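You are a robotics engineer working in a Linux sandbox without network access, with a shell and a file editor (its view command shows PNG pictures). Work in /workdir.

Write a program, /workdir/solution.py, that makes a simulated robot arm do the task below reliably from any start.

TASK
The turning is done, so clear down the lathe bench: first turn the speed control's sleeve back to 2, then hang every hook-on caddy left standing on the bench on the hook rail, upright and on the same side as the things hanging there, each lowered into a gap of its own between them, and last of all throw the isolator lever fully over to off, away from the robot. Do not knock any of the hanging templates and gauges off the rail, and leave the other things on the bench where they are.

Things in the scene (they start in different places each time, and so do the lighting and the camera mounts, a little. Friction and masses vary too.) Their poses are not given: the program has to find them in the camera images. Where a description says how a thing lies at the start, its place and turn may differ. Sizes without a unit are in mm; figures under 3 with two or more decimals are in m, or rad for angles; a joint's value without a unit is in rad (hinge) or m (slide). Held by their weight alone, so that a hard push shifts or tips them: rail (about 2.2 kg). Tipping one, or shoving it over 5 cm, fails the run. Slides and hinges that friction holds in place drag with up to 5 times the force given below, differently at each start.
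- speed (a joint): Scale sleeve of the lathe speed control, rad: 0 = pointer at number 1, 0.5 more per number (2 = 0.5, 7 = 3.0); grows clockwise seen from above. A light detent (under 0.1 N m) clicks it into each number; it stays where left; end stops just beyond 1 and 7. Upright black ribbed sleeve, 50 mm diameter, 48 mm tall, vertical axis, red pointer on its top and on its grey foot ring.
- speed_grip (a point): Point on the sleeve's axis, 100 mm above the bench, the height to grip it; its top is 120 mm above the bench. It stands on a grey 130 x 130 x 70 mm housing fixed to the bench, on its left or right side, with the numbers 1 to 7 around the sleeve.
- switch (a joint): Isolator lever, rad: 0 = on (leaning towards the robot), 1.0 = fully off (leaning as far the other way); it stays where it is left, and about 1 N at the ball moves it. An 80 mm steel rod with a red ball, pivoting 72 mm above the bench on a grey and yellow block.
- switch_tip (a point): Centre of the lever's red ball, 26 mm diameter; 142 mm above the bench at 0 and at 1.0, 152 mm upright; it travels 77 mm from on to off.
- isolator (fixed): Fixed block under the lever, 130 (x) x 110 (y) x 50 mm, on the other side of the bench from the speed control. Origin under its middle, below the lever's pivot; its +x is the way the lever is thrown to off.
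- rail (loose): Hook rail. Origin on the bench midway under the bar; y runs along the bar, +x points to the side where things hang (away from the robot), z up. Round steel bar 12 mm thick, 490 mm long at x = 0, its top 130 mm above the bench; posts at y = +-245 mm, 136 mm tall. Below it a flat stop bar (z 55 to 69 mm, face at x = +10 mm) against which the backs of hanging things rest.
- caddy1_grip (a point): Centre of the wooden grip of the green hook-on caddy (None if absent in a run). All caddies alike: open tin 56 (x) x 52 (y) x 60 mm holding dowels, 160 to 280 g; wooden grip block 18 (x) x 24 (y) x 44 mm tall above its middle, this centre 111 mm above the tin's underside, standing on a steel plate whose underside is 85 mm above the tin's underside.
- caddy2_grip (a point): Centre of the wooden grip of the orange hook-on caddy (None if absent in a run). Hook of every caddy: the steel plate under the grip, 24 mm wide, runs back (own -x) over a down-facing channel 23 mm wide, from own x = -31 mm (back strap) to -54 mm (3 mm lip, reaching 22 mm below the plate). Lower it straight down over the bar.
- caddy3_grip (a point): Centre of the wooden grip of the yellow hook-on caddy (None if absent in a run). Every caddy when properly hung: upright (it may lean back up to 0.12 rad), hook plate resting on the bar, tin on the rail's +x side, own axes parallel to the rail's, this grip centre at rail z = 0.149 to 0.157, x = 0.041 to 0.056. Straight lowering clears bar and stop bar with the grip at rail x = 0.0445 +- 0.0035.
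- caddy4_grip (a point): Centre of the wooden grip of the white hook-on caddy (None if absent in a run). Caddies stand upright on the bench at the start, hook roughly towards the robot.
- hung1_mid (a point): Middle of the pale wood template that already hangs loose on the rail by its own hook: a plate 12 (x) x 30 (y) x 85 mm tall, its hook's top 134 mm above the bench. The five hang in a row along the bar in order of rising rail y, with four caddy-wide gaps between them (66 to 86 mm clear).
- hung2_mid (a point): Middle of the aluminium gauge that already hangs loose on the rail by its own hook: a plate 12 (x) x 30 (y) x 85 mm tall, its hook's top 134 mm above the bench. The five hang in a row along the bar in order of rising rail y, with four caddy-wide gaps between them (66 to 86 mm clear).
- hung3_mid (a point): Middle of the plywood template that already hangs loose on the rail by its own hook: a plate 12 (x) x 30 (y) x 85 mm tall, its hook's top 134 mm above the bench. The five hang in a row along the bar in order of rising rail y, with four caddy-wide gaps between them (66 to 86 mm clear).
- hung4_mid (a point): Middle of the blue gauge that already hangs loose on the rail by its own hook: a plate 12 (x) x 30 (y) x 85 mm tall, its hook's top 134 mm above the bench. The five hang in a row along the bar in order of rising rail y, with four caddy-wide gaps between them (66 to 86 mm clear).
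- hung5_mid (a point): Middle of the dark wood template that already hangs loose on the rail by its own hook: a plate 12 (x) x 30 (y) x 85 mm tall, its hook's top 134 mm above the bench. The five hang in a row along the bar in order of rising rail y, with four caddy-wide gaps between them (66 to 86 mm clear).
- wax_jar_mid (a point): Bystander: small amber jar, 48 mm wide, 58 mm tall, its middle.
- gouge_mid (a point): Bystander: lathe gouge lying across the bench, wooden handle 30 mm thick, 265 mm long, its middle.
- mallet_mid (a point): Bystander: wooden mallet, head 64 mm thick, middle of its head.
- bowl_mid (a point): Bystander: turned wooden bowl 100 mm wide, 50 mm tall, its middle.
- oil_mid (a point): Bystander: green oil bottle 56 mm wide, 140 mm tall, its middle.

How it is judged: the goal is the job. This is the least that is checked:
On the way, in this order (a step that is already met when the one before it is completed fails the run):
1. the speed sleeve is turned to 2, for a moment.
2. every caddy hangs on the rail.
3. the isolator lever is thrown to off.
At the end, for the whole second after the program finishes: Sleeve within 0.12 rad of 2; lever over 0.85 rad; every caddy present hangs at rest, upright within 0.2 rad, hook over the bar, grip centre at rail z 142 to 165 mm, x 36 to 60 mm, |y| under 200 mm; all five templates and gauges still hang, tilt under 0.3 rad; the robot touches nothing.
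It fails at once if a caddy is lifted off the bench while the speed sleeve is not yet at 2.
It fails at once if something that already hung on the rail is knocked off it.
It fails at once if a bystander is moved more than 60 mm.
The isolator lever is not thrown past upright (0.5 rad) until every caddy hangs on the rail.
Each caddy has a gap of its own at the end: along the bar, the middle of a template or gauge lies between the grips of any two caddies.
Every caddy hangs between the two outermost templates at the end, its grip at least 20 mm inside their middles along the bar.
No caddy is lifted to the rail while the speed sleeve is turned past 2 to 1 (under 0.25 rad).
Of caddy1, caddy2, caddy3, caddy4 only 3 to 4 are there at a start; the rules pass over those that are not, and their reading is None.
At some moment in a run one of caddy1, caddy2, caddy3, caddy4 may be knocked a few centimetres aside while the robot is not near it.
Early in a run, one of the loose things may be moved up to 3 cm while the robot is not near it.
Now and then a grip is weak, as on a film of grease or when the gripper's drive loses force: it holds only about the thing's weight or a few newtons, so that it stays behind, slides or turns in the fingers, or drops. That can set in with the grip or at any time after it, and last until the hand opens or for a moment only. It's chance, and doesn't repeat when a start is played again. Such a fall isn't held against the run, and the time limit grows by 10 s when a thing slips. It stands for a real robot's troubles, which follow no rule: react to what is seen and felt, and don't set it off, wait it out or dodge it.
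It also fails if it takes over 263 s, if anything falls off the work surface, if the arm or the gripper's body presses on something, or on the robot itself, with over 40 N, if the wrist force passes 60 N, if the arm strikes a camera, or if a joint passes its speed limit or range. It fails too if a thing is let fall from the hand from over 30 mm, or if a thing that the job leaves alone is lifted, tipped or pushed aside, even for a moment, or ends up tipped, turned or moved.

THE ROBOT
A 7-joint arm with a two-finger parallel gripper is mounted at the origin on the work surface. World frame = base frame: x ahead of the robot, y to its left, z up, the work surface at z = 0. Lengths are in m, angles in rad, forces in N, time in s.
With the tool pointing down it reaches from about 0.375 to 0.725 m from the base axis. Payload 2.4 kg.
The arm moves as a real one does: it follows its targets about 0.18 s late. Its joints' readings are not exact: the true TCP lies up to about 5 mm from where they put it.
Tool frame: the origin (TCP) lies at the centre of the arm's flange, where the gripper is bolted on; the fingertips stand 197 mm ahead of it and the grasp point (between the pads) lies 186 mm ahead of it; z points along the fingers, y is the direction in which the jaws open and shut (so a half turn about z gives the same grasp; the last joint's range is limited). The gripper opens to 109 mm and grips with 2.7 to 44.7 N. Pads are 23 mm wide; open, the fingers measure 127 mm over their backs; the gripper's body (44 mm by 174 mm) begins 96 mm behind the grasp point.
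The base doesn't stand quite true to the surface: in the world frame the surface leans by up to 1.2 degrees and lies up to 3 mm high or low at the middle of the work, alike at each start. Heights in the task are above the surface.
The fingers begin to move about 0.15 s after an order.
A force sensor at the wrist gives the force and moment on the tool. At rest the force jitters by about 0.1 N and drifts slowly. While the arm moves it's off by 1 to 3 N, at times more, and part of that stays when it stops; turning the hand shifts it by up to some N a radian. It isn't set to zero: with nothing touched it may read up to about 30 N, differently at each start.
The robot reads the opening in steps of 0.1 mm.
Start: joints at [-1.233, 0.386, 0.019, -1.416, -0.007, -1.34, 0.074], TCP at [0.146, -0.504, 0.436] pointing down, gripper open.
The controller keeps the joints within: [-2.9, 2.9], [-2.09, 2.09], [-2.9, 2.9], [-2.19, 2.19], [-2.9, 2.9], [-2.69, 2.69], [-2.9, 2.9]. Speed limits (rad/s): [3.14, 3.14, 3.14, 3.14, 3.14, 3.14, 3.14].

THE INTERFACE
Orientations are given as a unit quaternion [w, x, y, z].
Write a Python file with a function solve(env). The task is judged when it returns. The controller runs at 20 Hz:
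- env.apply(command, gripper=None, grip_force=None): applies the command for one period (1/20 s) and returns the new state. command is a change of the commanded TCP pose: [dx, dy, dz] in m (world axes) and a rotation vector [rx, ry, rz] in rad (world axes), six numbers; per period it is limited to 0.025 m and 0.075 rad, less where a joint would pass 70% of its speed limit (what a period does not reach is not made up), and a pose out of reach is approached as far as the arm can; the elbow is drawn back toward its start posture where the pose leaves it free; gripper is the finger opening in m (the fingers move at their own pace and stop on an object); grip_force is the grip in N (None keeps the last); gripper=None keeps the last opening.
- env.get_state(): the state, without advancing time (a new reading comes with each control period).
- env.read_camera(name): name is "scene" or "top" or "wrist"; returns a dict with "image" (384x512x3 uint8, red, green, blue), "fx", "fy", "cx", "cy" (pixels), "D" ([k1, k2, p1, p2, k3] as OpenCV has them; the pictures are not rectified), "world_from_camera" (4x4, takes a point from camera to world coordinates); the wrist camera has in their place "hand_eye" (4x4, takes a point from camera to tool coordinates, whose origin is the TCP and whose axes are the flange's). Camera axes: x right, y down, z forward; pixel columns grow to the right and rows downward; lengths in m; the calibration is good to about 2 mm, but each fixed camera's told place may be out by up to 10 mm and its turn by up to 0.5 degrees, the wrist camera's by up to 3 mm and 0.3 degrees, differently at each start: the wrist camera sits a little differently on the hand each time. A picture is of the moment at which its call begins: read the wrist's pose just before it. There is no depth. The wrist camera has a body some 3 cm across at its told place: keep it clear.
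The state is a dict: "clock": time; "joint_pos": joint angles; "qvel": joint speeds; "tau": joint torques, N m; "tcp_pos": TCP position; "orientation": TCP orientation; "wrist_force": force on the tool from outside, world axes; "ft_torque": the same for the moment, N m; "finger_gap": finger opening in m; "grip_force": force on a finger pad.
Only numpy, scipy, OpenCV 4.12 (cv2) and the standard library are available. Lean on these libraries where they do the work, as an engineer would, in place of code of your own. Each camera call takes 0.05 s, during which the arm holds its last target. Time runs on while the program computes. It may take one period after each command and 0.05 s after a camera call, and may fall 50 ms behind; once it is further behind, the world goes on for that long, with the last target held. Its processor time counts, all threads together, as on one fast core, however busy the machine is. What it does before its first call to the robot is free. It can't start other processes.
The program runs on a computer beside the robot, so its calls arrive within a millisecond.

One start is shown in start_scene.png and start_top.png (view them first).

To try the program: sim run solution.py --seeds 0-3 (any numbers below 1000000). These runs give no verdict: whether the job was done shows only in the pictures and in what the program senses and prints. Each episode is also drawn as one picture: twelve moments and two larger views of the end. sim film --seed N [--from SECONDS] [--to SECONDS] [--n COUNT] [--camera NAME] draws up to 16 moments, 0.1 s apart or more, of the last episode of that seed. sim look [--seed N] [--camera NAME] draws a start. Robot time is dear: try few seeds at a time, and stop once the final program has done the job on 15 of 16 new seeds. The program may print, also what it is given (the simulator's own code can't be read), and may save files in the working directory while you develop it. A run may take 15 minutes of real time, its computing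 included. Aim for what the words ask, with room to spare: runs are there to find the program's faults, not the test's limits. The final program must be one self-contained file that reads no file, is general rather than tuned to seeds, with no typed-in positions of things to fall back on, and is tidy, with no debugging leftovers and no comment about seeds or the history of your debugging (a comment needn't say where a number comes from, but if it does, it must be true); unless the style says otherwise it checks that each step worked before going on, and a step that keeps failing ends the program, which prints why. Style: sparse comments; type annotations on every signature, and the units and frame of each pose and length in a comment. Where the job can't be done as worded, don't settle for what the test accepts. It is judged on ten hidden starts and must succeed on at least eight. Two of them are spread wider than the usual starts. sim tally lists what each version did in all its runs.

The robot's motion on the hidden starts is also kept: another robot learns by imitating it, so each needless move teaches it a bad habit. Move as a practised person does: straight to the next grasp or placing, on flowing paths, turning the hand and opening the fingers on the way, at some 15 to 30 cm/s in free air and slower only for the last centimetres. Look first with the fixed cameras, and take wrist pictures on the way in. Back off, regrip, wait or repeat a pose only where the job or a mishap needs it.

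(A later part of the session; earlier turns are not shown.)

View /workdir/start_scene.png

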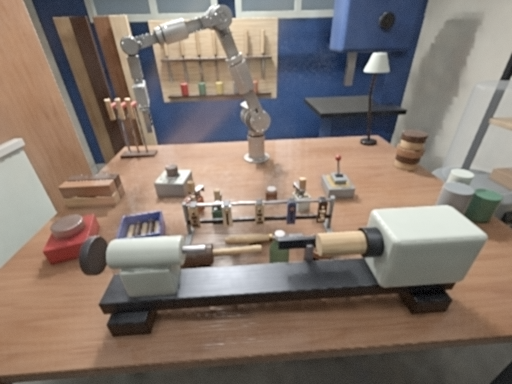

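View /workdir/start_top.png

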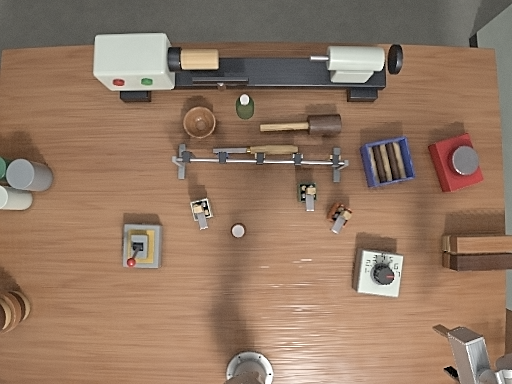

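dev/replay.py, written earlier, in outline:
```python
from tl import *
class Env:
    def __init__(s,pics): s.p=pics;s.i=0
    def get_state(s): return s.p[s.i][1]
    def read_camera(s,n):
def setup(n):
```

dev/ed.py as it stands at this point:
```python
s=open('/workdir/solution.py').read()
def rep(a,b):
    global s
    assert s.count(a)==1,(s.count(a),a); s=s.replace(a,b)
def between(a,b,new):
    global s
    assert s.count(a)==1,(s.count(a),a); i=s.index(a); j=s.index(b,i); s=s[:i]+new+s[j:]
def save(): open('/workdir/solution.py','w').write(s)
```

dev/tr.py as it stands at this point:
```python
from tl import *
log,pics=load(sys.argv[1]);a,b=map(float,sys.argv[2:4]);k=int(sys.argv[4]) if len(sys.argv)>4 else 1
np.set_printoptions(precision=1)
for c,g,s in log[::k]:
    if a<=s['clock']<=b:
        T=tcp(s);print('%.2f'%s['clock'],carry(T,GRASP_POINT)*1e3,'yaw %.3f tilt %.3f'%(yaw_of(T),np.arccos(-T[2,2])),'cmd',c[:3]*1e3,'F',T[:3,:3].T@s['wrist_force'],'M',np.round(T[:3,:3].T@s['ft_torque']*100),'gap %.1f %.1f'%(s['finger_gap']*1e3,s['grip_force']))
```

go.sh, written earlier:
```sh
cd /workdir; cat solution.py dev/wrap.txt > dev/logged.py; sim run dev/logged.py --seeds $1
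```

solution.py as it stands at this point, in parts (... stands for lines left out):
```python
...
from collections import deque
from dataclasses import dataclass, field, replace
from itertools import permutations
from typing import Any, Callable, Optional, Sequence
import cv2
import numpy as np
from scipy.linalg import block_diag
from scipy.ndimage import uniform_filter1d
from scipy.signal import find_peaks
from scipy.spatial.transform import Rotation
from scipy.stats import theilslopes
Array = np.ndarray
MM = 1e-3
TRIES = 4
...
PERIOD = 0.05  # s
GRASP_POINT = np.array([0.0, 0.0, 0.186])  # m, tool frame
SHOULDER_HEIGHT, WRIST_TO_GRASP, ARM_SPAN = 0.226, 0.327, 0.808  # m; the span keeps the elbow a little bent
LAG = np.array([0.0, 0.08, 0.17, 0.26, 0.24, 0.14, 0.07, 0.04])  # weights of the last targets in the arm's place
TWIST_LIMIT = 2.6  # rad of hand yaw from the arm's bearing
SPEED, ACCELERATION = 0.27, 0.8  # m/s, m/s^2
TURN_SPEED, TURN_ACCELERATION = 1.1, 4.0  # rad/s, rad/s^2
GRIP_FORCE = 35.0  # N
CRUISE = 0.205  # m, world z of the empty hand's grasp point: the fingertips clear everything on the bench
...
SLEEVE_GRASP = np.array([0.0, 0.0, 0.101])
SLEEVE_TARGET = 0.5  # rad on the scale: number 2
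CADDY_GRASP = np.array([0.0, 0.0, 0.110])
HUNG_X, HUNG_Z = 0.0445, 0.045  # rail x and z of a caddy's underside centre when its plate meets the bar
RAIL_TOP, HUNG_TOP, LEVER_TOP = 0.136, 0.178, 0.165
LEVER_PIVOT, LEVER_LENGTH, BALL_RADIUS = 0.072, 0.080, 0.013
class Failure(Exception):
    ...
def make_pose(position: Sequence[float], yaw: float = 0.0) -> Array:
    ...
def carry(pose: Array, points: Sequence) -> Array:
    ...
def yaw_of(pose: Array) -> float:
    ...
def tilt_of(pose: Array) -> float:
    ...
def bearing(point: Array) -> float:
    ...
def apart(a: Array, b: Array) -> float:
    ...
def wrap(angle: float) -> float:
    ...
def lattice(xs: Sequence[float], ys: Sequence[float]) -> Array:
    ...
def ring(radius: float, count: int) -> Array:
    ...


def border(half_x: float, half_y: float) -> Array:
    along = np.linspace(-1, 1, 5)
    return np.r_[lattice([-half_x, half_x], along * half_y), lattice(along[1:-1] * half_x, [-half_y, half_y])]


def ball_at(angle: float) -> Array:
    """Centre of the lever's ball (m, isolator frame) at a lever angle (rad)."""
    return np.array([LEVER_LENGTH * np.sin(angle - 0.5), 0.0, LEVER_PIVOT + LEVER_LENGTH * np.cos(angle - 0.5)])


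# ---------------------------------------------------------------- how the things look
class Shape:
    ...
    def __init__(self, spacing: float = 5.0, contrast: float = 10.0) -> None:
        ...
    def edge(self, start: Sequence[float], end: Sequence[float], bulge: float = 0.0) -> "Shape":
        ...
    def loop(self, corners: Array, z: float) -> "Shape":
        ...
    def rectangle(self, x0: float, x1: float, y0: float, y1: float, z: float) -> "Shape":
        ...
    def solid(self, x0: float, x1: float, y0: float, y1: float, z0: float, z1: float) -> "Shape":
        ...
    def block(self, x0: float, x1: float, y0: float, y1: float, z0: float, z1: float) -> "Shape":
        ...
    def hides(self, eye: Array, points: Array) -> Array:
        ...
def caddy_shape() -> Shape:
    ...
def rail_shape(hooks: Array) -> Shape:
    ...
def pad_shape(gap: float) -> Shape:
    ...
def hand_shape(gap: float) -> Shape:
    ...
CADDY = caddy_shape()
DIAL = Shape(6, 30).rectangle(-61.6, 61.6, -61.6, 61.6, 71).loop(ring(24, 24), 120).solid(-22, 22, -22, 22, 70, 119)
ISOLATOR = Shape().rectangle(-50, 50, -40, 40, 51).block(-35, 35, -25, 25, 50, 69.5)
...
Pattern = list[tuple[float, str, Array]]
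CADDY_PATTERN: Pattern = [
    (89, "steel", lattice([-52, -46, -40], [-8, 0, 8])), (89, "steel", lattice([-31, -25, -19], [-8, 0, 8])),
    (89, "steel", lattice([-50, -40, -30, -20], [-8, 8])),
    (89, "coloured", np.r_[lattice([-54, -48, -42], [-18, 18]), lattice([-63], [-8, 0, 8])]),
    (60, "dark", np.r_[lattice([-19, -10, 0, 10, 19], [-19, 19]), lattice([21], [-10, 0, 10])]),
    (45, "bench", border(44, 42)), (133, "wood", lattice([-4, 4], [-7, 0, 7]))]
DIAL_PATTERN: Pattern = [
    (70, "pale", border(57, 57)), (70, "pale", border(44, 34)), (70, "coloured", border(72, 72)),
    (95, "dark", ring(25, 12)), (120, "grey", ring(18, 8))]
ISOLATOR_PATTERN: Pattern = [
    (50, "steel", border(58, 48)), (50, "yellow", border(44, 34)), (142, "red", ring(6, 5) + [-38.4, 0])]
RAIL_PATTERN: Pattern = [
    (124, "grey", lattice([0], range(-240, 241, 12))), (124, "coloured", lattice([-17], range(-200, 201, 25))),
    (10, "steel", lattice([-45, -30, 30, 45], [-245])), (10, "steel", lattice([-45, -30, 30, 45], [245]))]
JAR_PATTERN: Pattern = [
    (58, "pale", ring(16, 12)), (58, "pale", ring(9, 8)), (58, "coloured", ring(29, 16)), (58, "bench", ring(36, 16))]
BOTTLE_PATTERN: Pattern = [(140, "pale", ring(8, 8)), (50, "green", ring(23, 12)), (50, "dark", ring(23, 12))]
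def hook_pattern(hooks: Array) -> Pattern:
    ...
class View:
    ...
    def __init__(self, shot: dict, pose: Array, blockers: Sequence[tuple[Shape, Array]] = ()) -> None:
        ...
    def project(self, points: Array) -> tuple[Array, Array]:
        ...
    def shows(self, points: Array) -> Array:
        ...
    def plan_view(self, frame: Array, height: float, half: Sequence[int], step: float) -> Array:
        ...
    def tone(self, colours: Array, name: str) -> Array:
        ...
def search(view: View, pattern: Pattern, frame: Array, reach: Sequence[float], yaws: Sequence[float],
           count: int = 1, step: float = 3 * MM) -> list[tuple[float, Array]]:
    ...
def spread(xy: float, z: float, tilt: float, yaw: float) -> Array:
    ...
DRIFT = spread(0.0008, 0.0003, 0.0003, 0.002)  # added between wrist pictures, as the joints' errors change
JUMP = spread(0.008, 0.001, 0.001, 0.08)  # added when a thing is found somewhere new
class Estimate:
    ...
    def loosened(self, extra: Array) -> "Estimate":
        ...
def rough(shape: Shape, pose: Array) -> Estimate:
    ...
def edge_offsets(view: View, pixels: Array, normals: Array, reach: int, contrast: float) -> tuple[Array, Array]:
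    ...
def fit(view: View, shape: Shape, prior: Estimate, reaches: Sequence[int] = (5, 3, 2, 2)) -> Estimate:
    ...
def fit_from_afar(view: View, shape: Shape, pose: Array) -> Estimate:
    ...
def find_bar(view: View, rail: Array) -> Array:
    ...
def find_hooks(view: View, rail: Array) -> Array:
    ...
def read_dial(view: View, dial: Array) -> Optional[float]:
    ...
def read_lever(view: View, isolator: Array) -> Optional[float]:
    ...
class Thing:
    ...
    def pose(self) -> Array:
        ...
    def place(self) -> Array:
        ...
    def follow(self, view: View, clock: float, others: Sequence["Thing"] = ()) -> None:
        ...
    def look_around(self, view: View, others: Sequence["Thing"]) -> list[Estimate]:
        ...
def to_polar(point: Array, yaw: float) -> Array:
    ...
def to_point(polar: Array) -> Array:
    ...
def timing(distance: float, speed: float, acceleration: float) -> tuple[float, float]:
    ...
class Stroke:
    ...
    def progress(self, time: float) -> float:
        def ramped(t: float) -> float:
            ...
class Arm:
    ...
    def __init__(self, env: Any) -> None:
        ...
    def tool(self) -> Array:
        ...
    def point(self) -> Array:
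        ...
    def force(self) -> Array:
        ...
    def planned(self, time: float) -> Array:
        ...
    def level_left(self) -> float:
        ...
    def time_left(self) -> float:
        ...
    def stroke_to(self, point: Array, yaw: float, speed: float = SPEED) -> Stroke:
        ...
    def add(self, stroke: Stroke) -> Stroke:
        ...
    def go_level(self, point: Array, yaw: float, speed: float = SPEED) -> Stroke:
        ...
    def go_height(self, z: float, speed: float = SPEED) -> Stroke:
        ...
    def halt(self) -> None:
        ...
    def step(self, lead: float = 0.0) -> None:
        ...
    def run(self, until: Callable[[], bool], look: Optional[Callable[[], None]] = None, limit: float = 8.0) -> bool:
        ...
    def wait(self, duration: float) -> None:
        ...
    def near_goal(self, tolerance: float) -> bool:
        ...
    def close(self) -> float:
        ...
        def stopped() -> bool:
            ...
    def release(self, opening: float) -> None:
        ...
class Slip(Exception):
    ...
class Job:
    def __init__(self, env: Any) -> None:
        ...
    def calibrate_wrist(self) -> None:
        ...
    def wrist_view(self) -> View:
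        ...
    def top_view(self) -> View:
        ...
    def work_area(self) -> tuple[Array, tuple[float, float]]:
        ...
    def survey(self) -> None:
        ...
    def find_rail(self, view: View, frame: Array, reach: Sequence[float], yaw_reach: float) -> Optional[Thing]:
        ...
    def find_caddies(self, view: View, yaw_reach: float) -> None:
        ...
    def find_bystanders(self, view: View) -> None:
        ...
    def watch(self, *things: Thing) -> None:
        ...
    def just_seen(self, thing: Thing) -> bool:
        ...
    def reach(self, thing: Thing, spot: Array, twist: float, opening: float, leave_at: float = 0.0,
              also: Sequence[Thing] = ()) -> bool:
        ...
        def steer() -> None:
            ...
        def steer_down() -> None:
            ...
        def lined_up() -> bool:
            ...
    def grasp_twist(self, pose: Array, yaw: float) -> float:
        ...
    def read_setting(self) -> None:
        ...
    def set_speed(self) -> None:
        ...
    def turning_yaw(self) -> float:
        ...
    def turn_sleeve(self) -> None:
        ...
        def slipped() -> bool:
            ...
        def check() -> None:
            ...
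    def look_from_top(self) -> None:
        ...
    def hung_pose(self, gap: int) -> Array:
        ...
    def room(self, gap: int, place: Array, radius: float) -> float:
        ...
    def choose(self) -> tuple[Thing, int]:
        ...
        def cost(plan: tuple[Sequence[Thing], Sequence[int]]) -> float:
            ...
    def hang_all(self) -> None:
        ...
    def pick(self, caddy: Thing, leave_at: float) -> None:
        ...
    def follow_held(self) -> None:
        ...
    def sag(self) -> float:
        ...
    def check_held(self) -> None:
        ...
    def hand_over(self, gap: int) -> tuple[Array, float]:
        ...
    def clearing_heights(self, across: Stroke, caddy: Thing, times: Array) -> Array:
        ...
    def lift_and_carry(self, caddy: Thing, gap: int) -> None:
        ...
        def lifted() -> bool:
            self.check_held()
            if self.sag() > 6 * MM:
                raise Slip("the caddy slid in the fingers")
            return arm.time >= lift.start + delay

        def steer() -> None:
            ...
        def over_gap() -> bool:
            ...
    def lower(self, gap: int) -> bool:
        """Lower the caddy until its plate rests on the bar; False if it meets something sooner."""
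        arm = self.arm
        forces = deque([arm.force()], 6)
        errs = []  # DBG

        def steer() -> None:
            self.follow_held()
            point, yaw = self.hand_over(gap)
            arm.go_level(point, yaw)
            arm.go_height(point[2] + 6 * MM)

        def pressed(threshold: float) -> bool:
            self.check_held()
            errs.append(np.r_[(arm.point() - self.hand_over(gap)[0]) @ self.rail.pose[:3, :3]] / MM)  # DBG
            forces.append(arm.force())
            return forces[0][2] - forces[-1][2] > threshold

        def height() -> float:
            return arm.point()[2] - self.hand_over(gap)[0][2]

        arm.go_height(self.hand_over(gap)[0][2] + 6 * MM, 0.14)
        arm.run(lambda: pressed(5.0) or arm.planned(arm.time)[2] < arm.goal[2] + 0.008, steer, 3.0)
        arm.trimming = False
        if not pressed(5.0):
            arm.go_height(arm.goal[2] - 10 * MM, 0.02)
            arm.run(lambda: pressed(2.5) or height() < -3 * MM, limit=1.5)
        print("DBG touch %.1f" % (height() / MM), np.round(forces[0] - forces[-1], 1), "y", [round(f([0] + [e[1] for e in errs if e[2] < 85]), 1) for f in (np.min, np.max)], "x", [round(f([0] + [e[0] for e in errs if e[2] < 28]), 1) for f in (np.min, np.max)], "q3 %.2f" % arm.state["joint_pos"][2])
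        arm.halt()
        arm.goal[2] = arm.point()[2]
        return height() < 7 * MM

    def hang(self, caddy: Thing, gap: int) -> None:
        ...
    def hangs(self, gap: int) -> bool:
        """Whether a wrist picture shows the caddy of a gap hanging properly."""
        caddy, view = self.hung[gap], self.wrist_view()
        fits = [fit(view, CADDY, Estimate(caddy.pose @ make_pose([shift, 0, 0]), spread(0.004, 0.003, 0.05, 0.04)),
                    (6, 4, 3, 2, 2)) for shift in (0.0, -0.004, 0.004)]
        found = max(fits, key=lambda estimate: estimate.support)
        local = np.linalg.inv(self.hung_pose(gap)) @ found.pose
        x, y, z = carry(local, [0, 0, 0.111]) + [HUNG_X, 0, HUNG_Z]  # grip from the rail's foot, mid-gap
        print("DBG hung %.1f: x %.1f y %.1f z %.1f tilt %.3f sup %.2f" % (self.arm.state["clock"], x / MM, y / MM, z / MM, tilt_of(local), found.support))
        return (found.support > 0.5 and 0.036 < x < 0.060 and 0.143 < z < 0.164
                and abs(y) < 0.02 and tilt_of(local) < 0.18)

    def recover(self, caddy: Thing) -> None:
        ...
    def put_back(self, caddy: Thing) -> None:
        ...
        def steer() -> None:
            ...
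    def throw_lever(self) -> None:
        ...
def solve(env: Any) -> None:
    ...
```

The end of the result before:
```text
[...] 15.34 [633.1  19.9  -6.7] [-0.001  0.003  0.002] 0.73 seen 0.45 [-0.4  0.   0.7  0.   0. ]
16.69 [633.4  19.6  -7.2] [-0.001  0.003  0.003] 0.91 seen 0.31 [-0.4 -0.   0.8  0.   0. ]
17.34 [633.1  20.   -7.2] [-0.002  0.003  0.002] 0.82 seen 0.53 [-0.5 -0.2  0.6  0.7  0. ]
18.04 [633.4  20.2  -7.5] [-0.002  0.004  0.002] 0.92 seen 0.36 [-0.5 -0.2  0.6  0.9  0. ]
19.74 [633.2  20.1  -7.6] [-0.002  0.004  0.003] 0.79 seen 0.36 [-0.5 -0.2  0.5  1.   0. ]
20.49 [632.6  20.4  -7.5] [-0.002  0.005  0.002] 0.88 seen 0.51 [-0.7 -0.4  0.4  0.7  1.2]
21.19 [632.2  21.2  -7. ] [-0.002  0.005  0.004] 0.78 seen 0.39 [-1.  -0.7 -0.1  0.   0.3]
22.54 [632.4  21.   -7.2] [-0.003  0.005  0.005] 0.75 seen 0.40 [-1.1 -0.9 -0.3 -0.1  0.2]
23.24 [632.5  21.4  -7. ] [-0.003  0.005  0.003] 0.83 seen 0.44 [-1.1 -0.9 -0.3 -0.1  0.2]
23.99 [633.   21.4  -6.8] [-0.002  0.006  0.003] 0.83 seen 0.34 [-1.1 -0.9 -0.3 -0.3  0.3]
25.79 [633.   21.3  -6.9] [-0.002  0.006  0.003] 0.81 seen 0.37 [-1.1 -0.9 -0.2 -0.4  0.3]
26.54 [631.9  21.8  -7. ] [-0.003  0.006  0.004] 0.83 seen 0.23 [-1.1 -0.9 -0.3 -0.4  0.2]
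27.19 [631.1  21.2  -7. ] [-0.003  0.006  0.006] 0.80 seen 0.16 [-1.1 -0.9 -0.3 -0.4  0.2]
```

```bash
cd /workdir/dev; cat > t12.py <<'E'
from replay import *
c=[]
for n,ts in (('5080',(11.8,19.5,25.3)),('2893',(14.5,20.4,25.5,25.75)),('0305',(28.7,))):
    log,pics,e,j,tops=setup(n);ts=list(ts)
    for s,v in rail_views(pics,e,j,tops[1]):
        j.rail.follow(v,s['clock'])
        if ts and s['clock']>=ts[0]:
            ts.pop(0);g=min(range(4),key=lambda g:apart(j.hung_pose(g)[:3,3],s['tcp_pos']));P=j.hung_pose(g)
            lean=lambda a:P@make_pose([-HUNG_X,0,.085])@np.block([[Rotation.from_rotvec([0,a,0]).as_matrix(),np.zeros((3,1))],[np.zeros(3),1]])@make_pose([HUNG_X,0,-.085])
            F=[fit(v,CADDY,Estimate(lean(a)@make_pose([0,y,0]),spread(.003,.003,.03,.03)),(5,3,2,2)) for a in (0,.05,.1) for y in(-.004,0,.004)];f=max(F,key=lambda f:f.support)
            L=np.linalg.inv(P)@f.pose;print(n,s['clock'],np.round([x.support for x in F],2),((carry(L,[0,0,.111])+[HUNG_X,0,HUNG_Z])*1e3).round(1),Rotation.from_matrix(L[:3,:3]).as_euler('xyz').round(3))
            im=cv2.resize(v.image[140:290,135:285,::-1],None,fx=3,fy=3,interpolation=cv2.INTER_CUBIC);draw(im,v,CADDY,f.pose,3,off=(135,140));c.append(im)
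cv2.imwrite('a.png',np.vstack([np.hstack(c[i:i+4]) for i in range(0,8,4)]))
E
python3 t12.py
```

View /workdir/dev/a.png

```text
5080 11.9417 [0.28 0.39 0.45 0.19 0.43 0.48 0.24 0.35 0.46] [ 46.9   4.5 152.7] [-0.017  0.058  0.021]
5080 19.5917 [0.46 0.46 0.48 0.32 0.47 0.45 0.39 0.43 0.27] [ 47.2   1.3 157.5] [0.008 0.034 0.015]
5080 25.3917 [0.34 0.47 0.26 0.4  0.43 0.31 0.43 0.43 0.34] [ 45.7  -0.8 154.9] [0.009 0.008 0.013]
2893 14.5917 [0.39 0.58 0.56 0.47 0.61 0.38 0.43 0.54 0.54] [ 47.9  -0.2 151.9] [0.003 0.057 0.01 ]
2893 20.4917 [0.46 0.43 0.31 0.45 0.46 0.21 0.52 0.47 0.27] [ 49.4  -3.4 150.4] [-0.008  0.133  0.006]
2893 25.5917 [0.36 0.44 0.28 0.44 0.43 0.27 0.54 0.57 0.31] [ 49.5  -1.9 152.5] [ 0.002  0.135 -0.002]
2893 25.7917 [0.39 0.47 0.3  0.42 0.42 0.27 0.53 0.51 0.3 ] [ 49.3  -2.1 151. ] [ 0.     0.138 -0.002]
0305 28.8 [0.38 0.56 0.58 0.3  0.6  0.54 0.36 0.6  0.3 ] [ 46.5  -0.1 153.8] [0.009 0.068 0.016]
```

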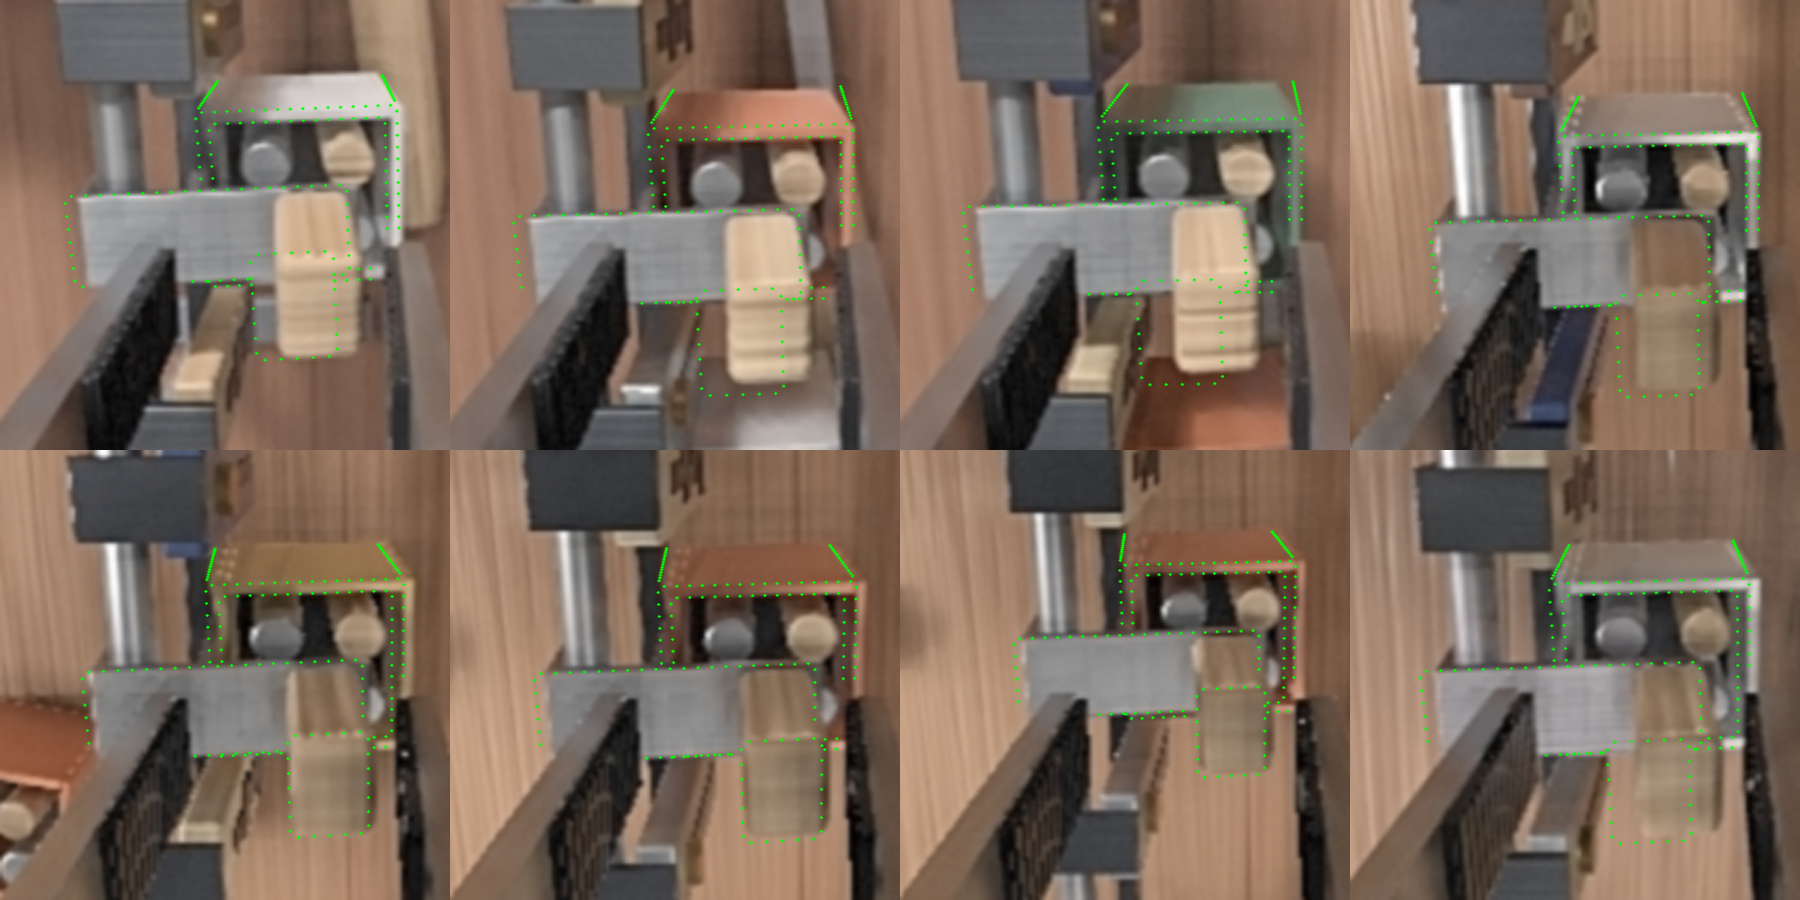

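```bash
cd /workdir/dev; python3 - <<'E'
from ed import *
between('''        fits = [fit(view, CADDY, Estimate(caddy.pose @ make_pose([shift''','''        found = max(fits''','''        fits = [fit(view, CADDY, Estimate(caddy.pose @ resting_pose(slide), spread(0.003, 0.003, 0.03, 0.03)))
                for slide in np.arange(-3, 6, 2) * MM]
''')
rep('''def ball_at(''','''def resting_pose(slide: float) -> Array:
    """A hanging caddy in the frame it was let go in: slid outwards on the bar (m), its back on the stop bar."""
    swing = make_pose([slide - HUNG_X, 0, 0.085])
    swing[:3, :3] = Rotation.from_rotvec([0, (0.0035 + slide) / 0.065, 0]).as_matrix()
    return swing @ make_pose([HUNG_X, 0, -0.085])


def ball_at(''')
rep("arm.go_height(point[2] + 6 * MM)","arm.go_height(point[2] + 8 * MM)")
rep("[2] + 6 * MM, 0.14)","[2] + 8 * MM, 0.14)")
rep("arm.go_height(arm.goal[2] - 10 * MM, 0.02)","arm.go_height(arm.goal[2] - 17 * MM, 0.022)")
rep("height() < -3 * MM, limit=1.5)","height() < -6 * MM, limit=1.5)")
rep("return height() < 7 * MM","return height() < 11 * MM")
rep('''            if self.sag() > 6 * MM:
                raise Slip("the caddy slid in the fingers")
''','''            if self.sag() > 6 * MM or arm.state["grip_force"] < 0.5 * GRIP_FORCE:
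                raise Slip("the grip on the caddy gave way")
''')
save()
E
cd ..; bash dev/go.sh 3-6
```

```text
seed 3: ran (35.52 s, 0.37 s of it while the program computed)
  peaks (forces smoothed over 0.04 s; joint_speed as a share of its limit): {'wrist_N': 13.94, 'joint_speed': 0.47}
  printed:
    DBG held [ -1.2  -0.4 295.1] 0.86 rail [616.7 117.  -11.3] 0.73
    DBG touch 37.3 [ 0.4 -0.   2.6] y [0.0, 4.0] x [0, 0] q3 0.24
    The caddy met something on the way down: raising it to line up again.
    DBG touch 4.8 [-0.   1.2  6.4] y [-1.1, 0.0] x [0.0, 0.6] q3 0.18
    DBG hung 15.6: x 51.6 y -0.3 z 155.6 tilt 0.114 sup 0.83
    DBG held [ -0.5  -0.2 294.8] 0.89 rail [618.  115.8  -8.7] 0.97
    DBG touch 2.0 [0.2 0.3 5.4] y [-4.0, 0.0] x [-0.0, 0.2] q3 0.14
    DBG hung 22.3: x 51.6 y 0.4 z 153.1 tilt 0.123 sup 0.83
    DBG held [ -1.5  -1.1 296.3] 0.85 rail [619.  115.5  -8.5] 0.93
    DBG touch 2.4 [-0.2  0.2  5.8] y [-3.7, 0.0] x [-0.4, 0.1] q3 0.11
    DBG hung 29.2: x 50.5 y -0.2 z 152.3 tilt 0.105 sup 0.80
    DBG lever [ 17.6   0.9 139.2] [-1.6 -6.8  2.3]
    DBG lever angle 1.02
    Done: speed at 2, 3 caddies hung, isolator off.
    /workdir/dev/data/run_21135872.pkl clock 34.1
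seed 4: ran (4.27 s, 0.17 s of it while the program computed)
  peaks (forces smoothed over 0.04 s; joint_speed as a share of its limit): {'wrist_N': 1.4, 'joint_speed': 0.2}
  printed:
    Stopped: could not line up on the speed control.
    /workdir/dev/data/run_21051266.pkl clock 3.0
seed 5: ran (39.12 s, 0.37 s of it while the program computed)
  peaks (forces smoothed over 0.04 s; joint_speed as a share of its limit): {'wrist_N': 30.15, 'joint_speed': 0.58}
  printed:
    DBG held [ -3.   -0.1 295.5] 0.86 rail [660.9 -26.9  -5.6] 0.7
    DBG touch -1.2 [0.1 1.  5.1] y [-1.3, 1.3] x [-0.4, 0.2] q3 0.20
    DBG hung 14.5: x 50.3 y 0.6 z 149.8 tilt 0.104 sup 0.79
    DBG held [ -0.2  -0.6 296.4] 0.85 rail [663.5 -27.4  -7.6] 0.86
    DBG touch 1.5 [ 0.2 -0.3  5.2] y [-1.3, 1.0] x [0.0, 0.5] q3 0.11
    DBG hung 20.5: x 50.7 y -0.7 z 151.5 tilt 0.098 sup 0.77
    DBG held [ -0.9  -0.3 294.9] 0.79 rail [663.4 -28.8  -6. ] 0.82
    DBG touch -0.2 [-1.   0.2  4.4] y [-1.4, 0.4] x [-0.5, 0.0] q3 0.11
    DBG hung 26.6: x 50.2 y -1.1 z 149.9 tilt 0.096 sup 0.72
    DBG held [ -0.7  -0.5 296.1] 0.8 rail [665.4 -30.9  -5.6] 0.7
    DBG touch -1.6 [-0.5  0.   3.1] y [-1.1, 0.8] x [-0.8, 0.0] q3 0.11
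    DBG hung 32.3: x 50.0 y -0.9 z 149.6 tilt 0.099 sup 0.72
    DBG lever [ 16.4  -0.2 139. ] [-1.8 -9.  -0.2]
    DBG lever angle 1.0100000000000002
    Done: speed at 2, 4 caddies hung, isolator off.
    /workdir/dev/data/run_21150008.pkl clock 37.6
seed 6: ran (4.5 s, 0.15 s of it while the program computed)
  peaks (forces smoothed over 0.04 s; joint_speed as a share of its limit): {'wrist_N': 1.18, 'joint_speed': 0.19}
  printed:
    Stopped: could not line up on the speed control.
    /workdir/dev/data/run_21051298.pkl clock 3.2
seed 3 drawn, picture: /workdir/pics/film_12_3.png
seed 4 drawn, picture: /workdir/pics/film_12_4.png
seed 5 drawn, picture: /workdir/pics/film_12_5.png
seed 6 drawn, picture: /workdir/pics/film_12_6.png
4 run
```

```bash
cd /workdir/dev; cat > t13.py <<'E'
from replay import *
c=[]
for n in sys.argv[1:]:
    log,pics=load(n);e=Env(pics);j=Job(e);print(n,j.dial.place,yaw_of(j.dial.pose))
    for i in range(2,min(len(pics),16)):
        if pics[i][0]!='wrist':break
        e.i=i;v=j.wrist_view();seen=v.shows(carry(j.dial.pose,DIAL.points)).mean()
        if seen>.6:
            F=j.dial.look_around(v,[]);j.dial.follow(v,i);print(i,round(seen,2),[(round(f.support,2),(f.pose[:3,3]*1e3).round(1)) for f in F],j.dial.fixed_at==i,j.dial.estimate.support)
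            if F: im=cv2.resize(v.image[80:280,130:330,::-1],None,fx=4,fy=4,interpolation=cv2.INTER_CUBIC);draw(im,v,DIAL,F[0].pose,4,off=(130,80))
    c.append(im)
cv2.imwrite('a.png',np.hstack(c))
E
python3 t13.py 1266 1298; python3 tr.py 5872 13.3 14.2; python3 tr.py 0008 3.5 9 3
```

View /workdir/dev/a.png

```text
1266 [ 0.3587 -0.4072 -0.    ] 0.038519649974905576
2 0.9 [(0.53, array([ 368.4, -409.4,   -2.1]))] False 0.8333333333333334
3 0.93 [(0.51, array([ 368.4, -409.3,   -2.2]))] False 0.8333333333333334
4 0.81 [(0.53, array([ 367.7, -409.4,   -2.3]))] False 0.8333333333333334
5 0.81 [(0.43, array([ 366.9, -409.6,   -1.9]))] False 0.8333333333333334
6 0.93 [(0.5, array([ 365.7, -410.4,    0.4]))] False 0.8333333333333334
7 0.95 [(0.59, array([ 366.1, -410. ,   -1. ]))] False 0.8333333333333334
8 0.94 [(0.53, array([ 366.3, -409.9,   -1.5]))] False 0.8333333333333334
9 0.94 [(0.6, array([ 366.1, -410.1,   -1. ]))] False 0.8333333333333334
10 0.94 [(0.5, array([ 366.3, -409.8,   -1.7]))] False 0.8333333333333334
11 0.95 [(0.54, array([ 366.2, -410. ,   -1.4]))] False 0.8333333333333334
12 0.95 [(0.54, array([ 366.2, -410. ,   -1.2]))] False 0.8333333333333334
1298 [ 0.4282 -0.3869  0.    ] -0.1980797654702494
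4 0.8 [(0.33, array([ 430.7, -379. ,   -3. ]))] False 0.8425925925925926
5 0.81 [(0.4, array([ 429.8, -379.1,   -2.7]))] False 0.8425925925925926
6 0.82 [(0.25, array([ 426. , -380.6,    4.6]))] False 0.8425925925925926
7 0.94 [(0.44, array([ 428.6, -379.2,   -2.7]))] False 0.8425925925925926
8 1.0 [(0.5, array([ 428.4, -379.2,   -2.7]))] False 0.8425925925925926
9 1.0 [(0.5, array([ 428.4, -379.3,   -2.7]))] False 0.8425925925925926
10 0.98 [(0.54, array([ 428.4, -379.3,   -2.6]))] False 0.8425925925925926
11 1.0 [(0.55, array([ 428.4, -379.2,   -2.7]))] False 0.8425925925925926
12 1.0 [(0.52, array([ 428.4, -379.3,   -2.6]))] False 0.8425925925925926
13 1.0 [(0.5, array([ 428.4, -379.2,   -2.7]))] False 0.8425925925925926
13.31 [658.3 179.2 239.7] yaw 1.619 tilt 0.007 cmd [  0.   -0.  -10.5] F [-3.1  2.2  0.3] M [-7. -7.  3.] gap 17.9 35.0
13.41 [658.7 179.9 227. ] yaw 1.621 tilt 0.007 cmd [  0.   -0.3 -10.5] F [-3.   2.7  1.4] M [-4. -3.  3.] gap 17.9 35.0
13.46 [658.4 179.5 221.1] yaw 1.621 tilt 0.006 cmd [-0.  -0.3 -7. ] F [-2.4  3.4  0.7] M [-3. -2.  2.] gap 17.9 35.0
13.51 [658.6 178.9 214.6] yaw 1.620 tilt 0.006 cmd [ 0.  -0.1 -7. ] F [-1.9  3.4  1.8] M [-5. -3.  3.] gap 17.9 35.0
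13.56 [658.8 178.3 207.7] yaw 1.619 tilt 0.006 cmd [  0.   -0.  -10.5] F [-2.9  2.   2.8] M [-3. -3.  3.] gap 17.9 35.0
13.66 [659.1 176.7 193.1] yaw 1.618 tilt 0.005 cmd [  0.   -0.1 -10.6] F [-2.9  2.8  1.6] M [-5. -8.  3.] gap 17.9 35.0
13.71 [659.1 176.7 186.7] yaw 1.618 tilt 0.006 cmd [ 0.  -0.1 -7.1] F [-2.7  2.2  1.4] M [-2. -5.  3.] gap 17.9 35.0
13.76 [659.3 176.7 180. ] yaw 1.618 tilt 0.006 cmd [-0.  -0.  -6.2] F [-3.3  2.   0.2] M [-4. -2.  3.] gap 17.9 35.0
13.81 [659.2 176.6 173. ] yaw 1.618 tilt 0.006 cmd [-0.  -0.  24.5] F [-3.4  2.1  1.6] M [-6. -4.  3.] gap 17.9 35.0
13.91 [658.  175.9 170. ] yaw 1.618 tilt 0.003 cmd [-0.  -0.   9.1] F [-2.6  3.   1.3] M [-4. -3.  2.] gap 17.9 35.0
13.96 [657.6 175.5 172.2] yaw 1.617 tilt 0.004 cmd [0.  0.  6.9] F [-2.2  2.3  2.3] M [-3. -0.  3.] gap 17.9 35.0
14.01 [657.6 175.1 176.9] yaw 1.617 tilt 0.004 cmd [0.  0.  5.8] F [-2.6  2.   1.8] M [-1. -5.  3.] gap 17.9 35.0
14.06 [658.2 174.9 183.4] yaw 1.617 tilt 0.003 cmd [0.  0.  3.4] F [-2.1  0.7  0.9] M [-3. -4.  2.] gap 17.9 35.0
14.16 [659.  174.9 195.7] yaw 1.616 tilt 0.002 cmd [0.  0.  0.1] F [-2.2  2.   0.3] M [-4. -4.  2.] gap 17.9 35.0
3.67 [486.6 177.3 204.9] yaw -1.288 tilt 0.004 cmd [-5.6 12.2  0. ] F [12.7  0.7  3.6] M [-14.  92.  45.] gap 75.0 0.0
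3.88 [465.7 224.6 205. ] yaw -1.294 tilt 0.005 cmd [-10.1  17.4   0. ] F [14.   0.2  4.2] M [-14.  94.  47.] gap 75.0 0.0
4.03 [446.6 261.1 204.9] yaw -1.288 tilt 0.004 cmd [-11.7  16.4   0. ] F [14.7 -0.4  2.4] M [-15.  93.  46.] gap 75.0 0.0
4.22 [416.5 306.3 205. ] yaw -1.283 tilt 0.005 cmd [-4.3  5.1  0. ] F [14.4  0.4  2.4] M [-18.  93.  44.] gap 75.0 0.0
4.47 [392.2 335.7 203.2] yaw -1.281 tilt 0.004 cmd [ -1.1   0.2 -11.1] F [12.6  1.4  2.6] M [-18.  87.  44.] gap 75.0 0.0
4.62 [388.7 337.  191.5] yaw -1.286 tilt 0.002 cmd [  0.    0.  -12.7] F [13.6 -0.1  2.4] M [-14.  91.  45.] gap 75.0 0.0
4.83 [387.7 337.2 160.4] yaw -1.288 tilt 0.003 cmd [ 0.   0.  -8.5] F [13.3  1.7  3.9] M [-17.  92.  44.] gap 75.0 0.0
5.03 [387.7 337.1 126.5] yaw -1.289 tilt 0.004 cmd [ 0.1  0.1 -6.5] F [13.2  1.3  2.7] M [-16.  93.  44.] gap 75.0 0.0
5.17 [387.9 336.7 104.9] yaw -1.290 tilt 0.005 cmd [ 0.  0. -0.] F [14.5  0.9  2.6] M [-19.  93.  45.] gap 75.0 0.0
5.33 [389.6 335.9  96.1] yaw -1.293 tilt 0.004 cmd [-0.   0.1 -0.1] F [14.2  0.4  3. ] M [-15.  93.  45.] gap 75.0 0.0
5.47 [389.2 336.8  93.8] yaw -1.291 tilt 0.004 cmd [-0.  0. -0.] F [14.2  0.8  3.3] M [-15.  95.  47.] gap 65.9 0.0
5.62 [389.6 337.6  92.9] yaw -1.293 tilt 0.001 cmd [ 0.  0. -0.] F [14.7  0.3  0.2] M [ 3. 99. 46.] gap 49.2 35.0
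5.88 [389.6 337.6  92.9] yaw -1.285 tilt 0.002 cmd [0. 0. 0.] F [15.2  0.5 -0.7] M [ 10. 106.  57.] gap 49.2 35.0
6.03 [389.6 337.6  92.9] yaw -1.217 tilt 0.003 cmd [0. 0. 0.] F [14.9  2.6 -2. ] M [-11. 104.  56.] gap 49.2 35.0
6.22 [389.7 337.7  92.8] yaw -1.034 tilt 0.006 cmd [0. 0. 0.] F [13.7  6.9 -6.6] M [-48.  95.  38.] gap 49.1 35.0
6.42 [389.7 337.7  92.8] yaw -0.817 tilt 0.006 cmd [0. 0. 0.] F [12.2  9.9 -6.2] M [-72.  76.  19.] gap 49.1 35.0
6.62 [389.7 337.8  92.8] yaw -0.594 tilt 0.006 cmd [0. 0. 0.] F [ 9.5 12.4 -7.2] M [-94.  53.  10.] gap 49.1 35.0
6.78 [389.7 337.9  92.8] yaw -0.431 tilt 0.006 cmd [0. 0. 0.] F [ 6.1 16.2 -6.9] M [-103.   33.   -5.] gap 49.1 35.0
6.97 [389.7 338.   92.8] yaw -0.216 tilt 0.006 cmd [0. 0. 0.] F [ 3.3 16.9 -7.1] M [-114.    3.  -10.] gap 49.1 35.0
7.17 [389.7 338.1  92.8] yaw 0.006 tilt 0.005 cmd [0. 0. 0.] F [-2.  17.9 -8.6] M [-112.  -29.  -34.] gap 49.1 35.0
7.38 [389.7 338.1  92.8] yaw 0.227 tilt 0.005 cmd [0. 0. 0.] F [-4.4 18.6 -8.6] M [-109.  -57.  -27.] gap 49.1 35.0
7.53 [389.6 338.2  92.9] yaw 0.392 tilt 0.004 cmd [0. 0. 0.] F [-8.9 18.2 -9.4] M [-89. -85. -53.] gap 49.1 35.0
7.72 [389.5 338.3  92.9] yaw 0.600 tilt 0.004 cmd [0. 0. 0.] F [-11.9  16.9  -8.8] M [ -64. -112.  -69.] gap 49.1 35.0
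7.92 [389.5 338.3  92.8] yaw 0.696 tilt 0.004 cmd [0. 0. 0.] F [-12.5  15.9 -10.9] M [-43. -97. -75.] gap 49.1 35.0
8.12 [389.2 337.9  92.1] yaw 0.714 tilt 0.004 cmd [0. 0. 0.] F [-11.5  15.4   4.1] M [-98. -67. -74.] gap 52.4 0.0
8.32 [388.9 336.4  91.7] yaw 0.715 tilt 0.006 cmd [0.  0.1 4.1] F [-11.6  15.5   2.9] M [-104.  -65.  -75.] gap 69.4 0.0
8.47 [388.9 337.2  98.3] yaw 0.715 tilt 0.006 cmd [-0.   0.  12.4] F [-11.   15.7   3.4] M [-105.  -64.  -74.] gap 70.0 0.0
8.68 [390.1 337.8 137.6] yaw 0.716 tilt 0.005 cmd [ 1.4 -5.3 19.1] F [-10.7  16.2   2.6] M [-108.  -63.  -75.] gap 70.0 0.0
8.82 [389.1 336.  172.2] yaw 0.760 tilt 0.003 cmd [  3.7 -19.3   5.5] F [-11.4  14.1   1.5] M [-98. -71. -76.] gap 54.1 0.0
```

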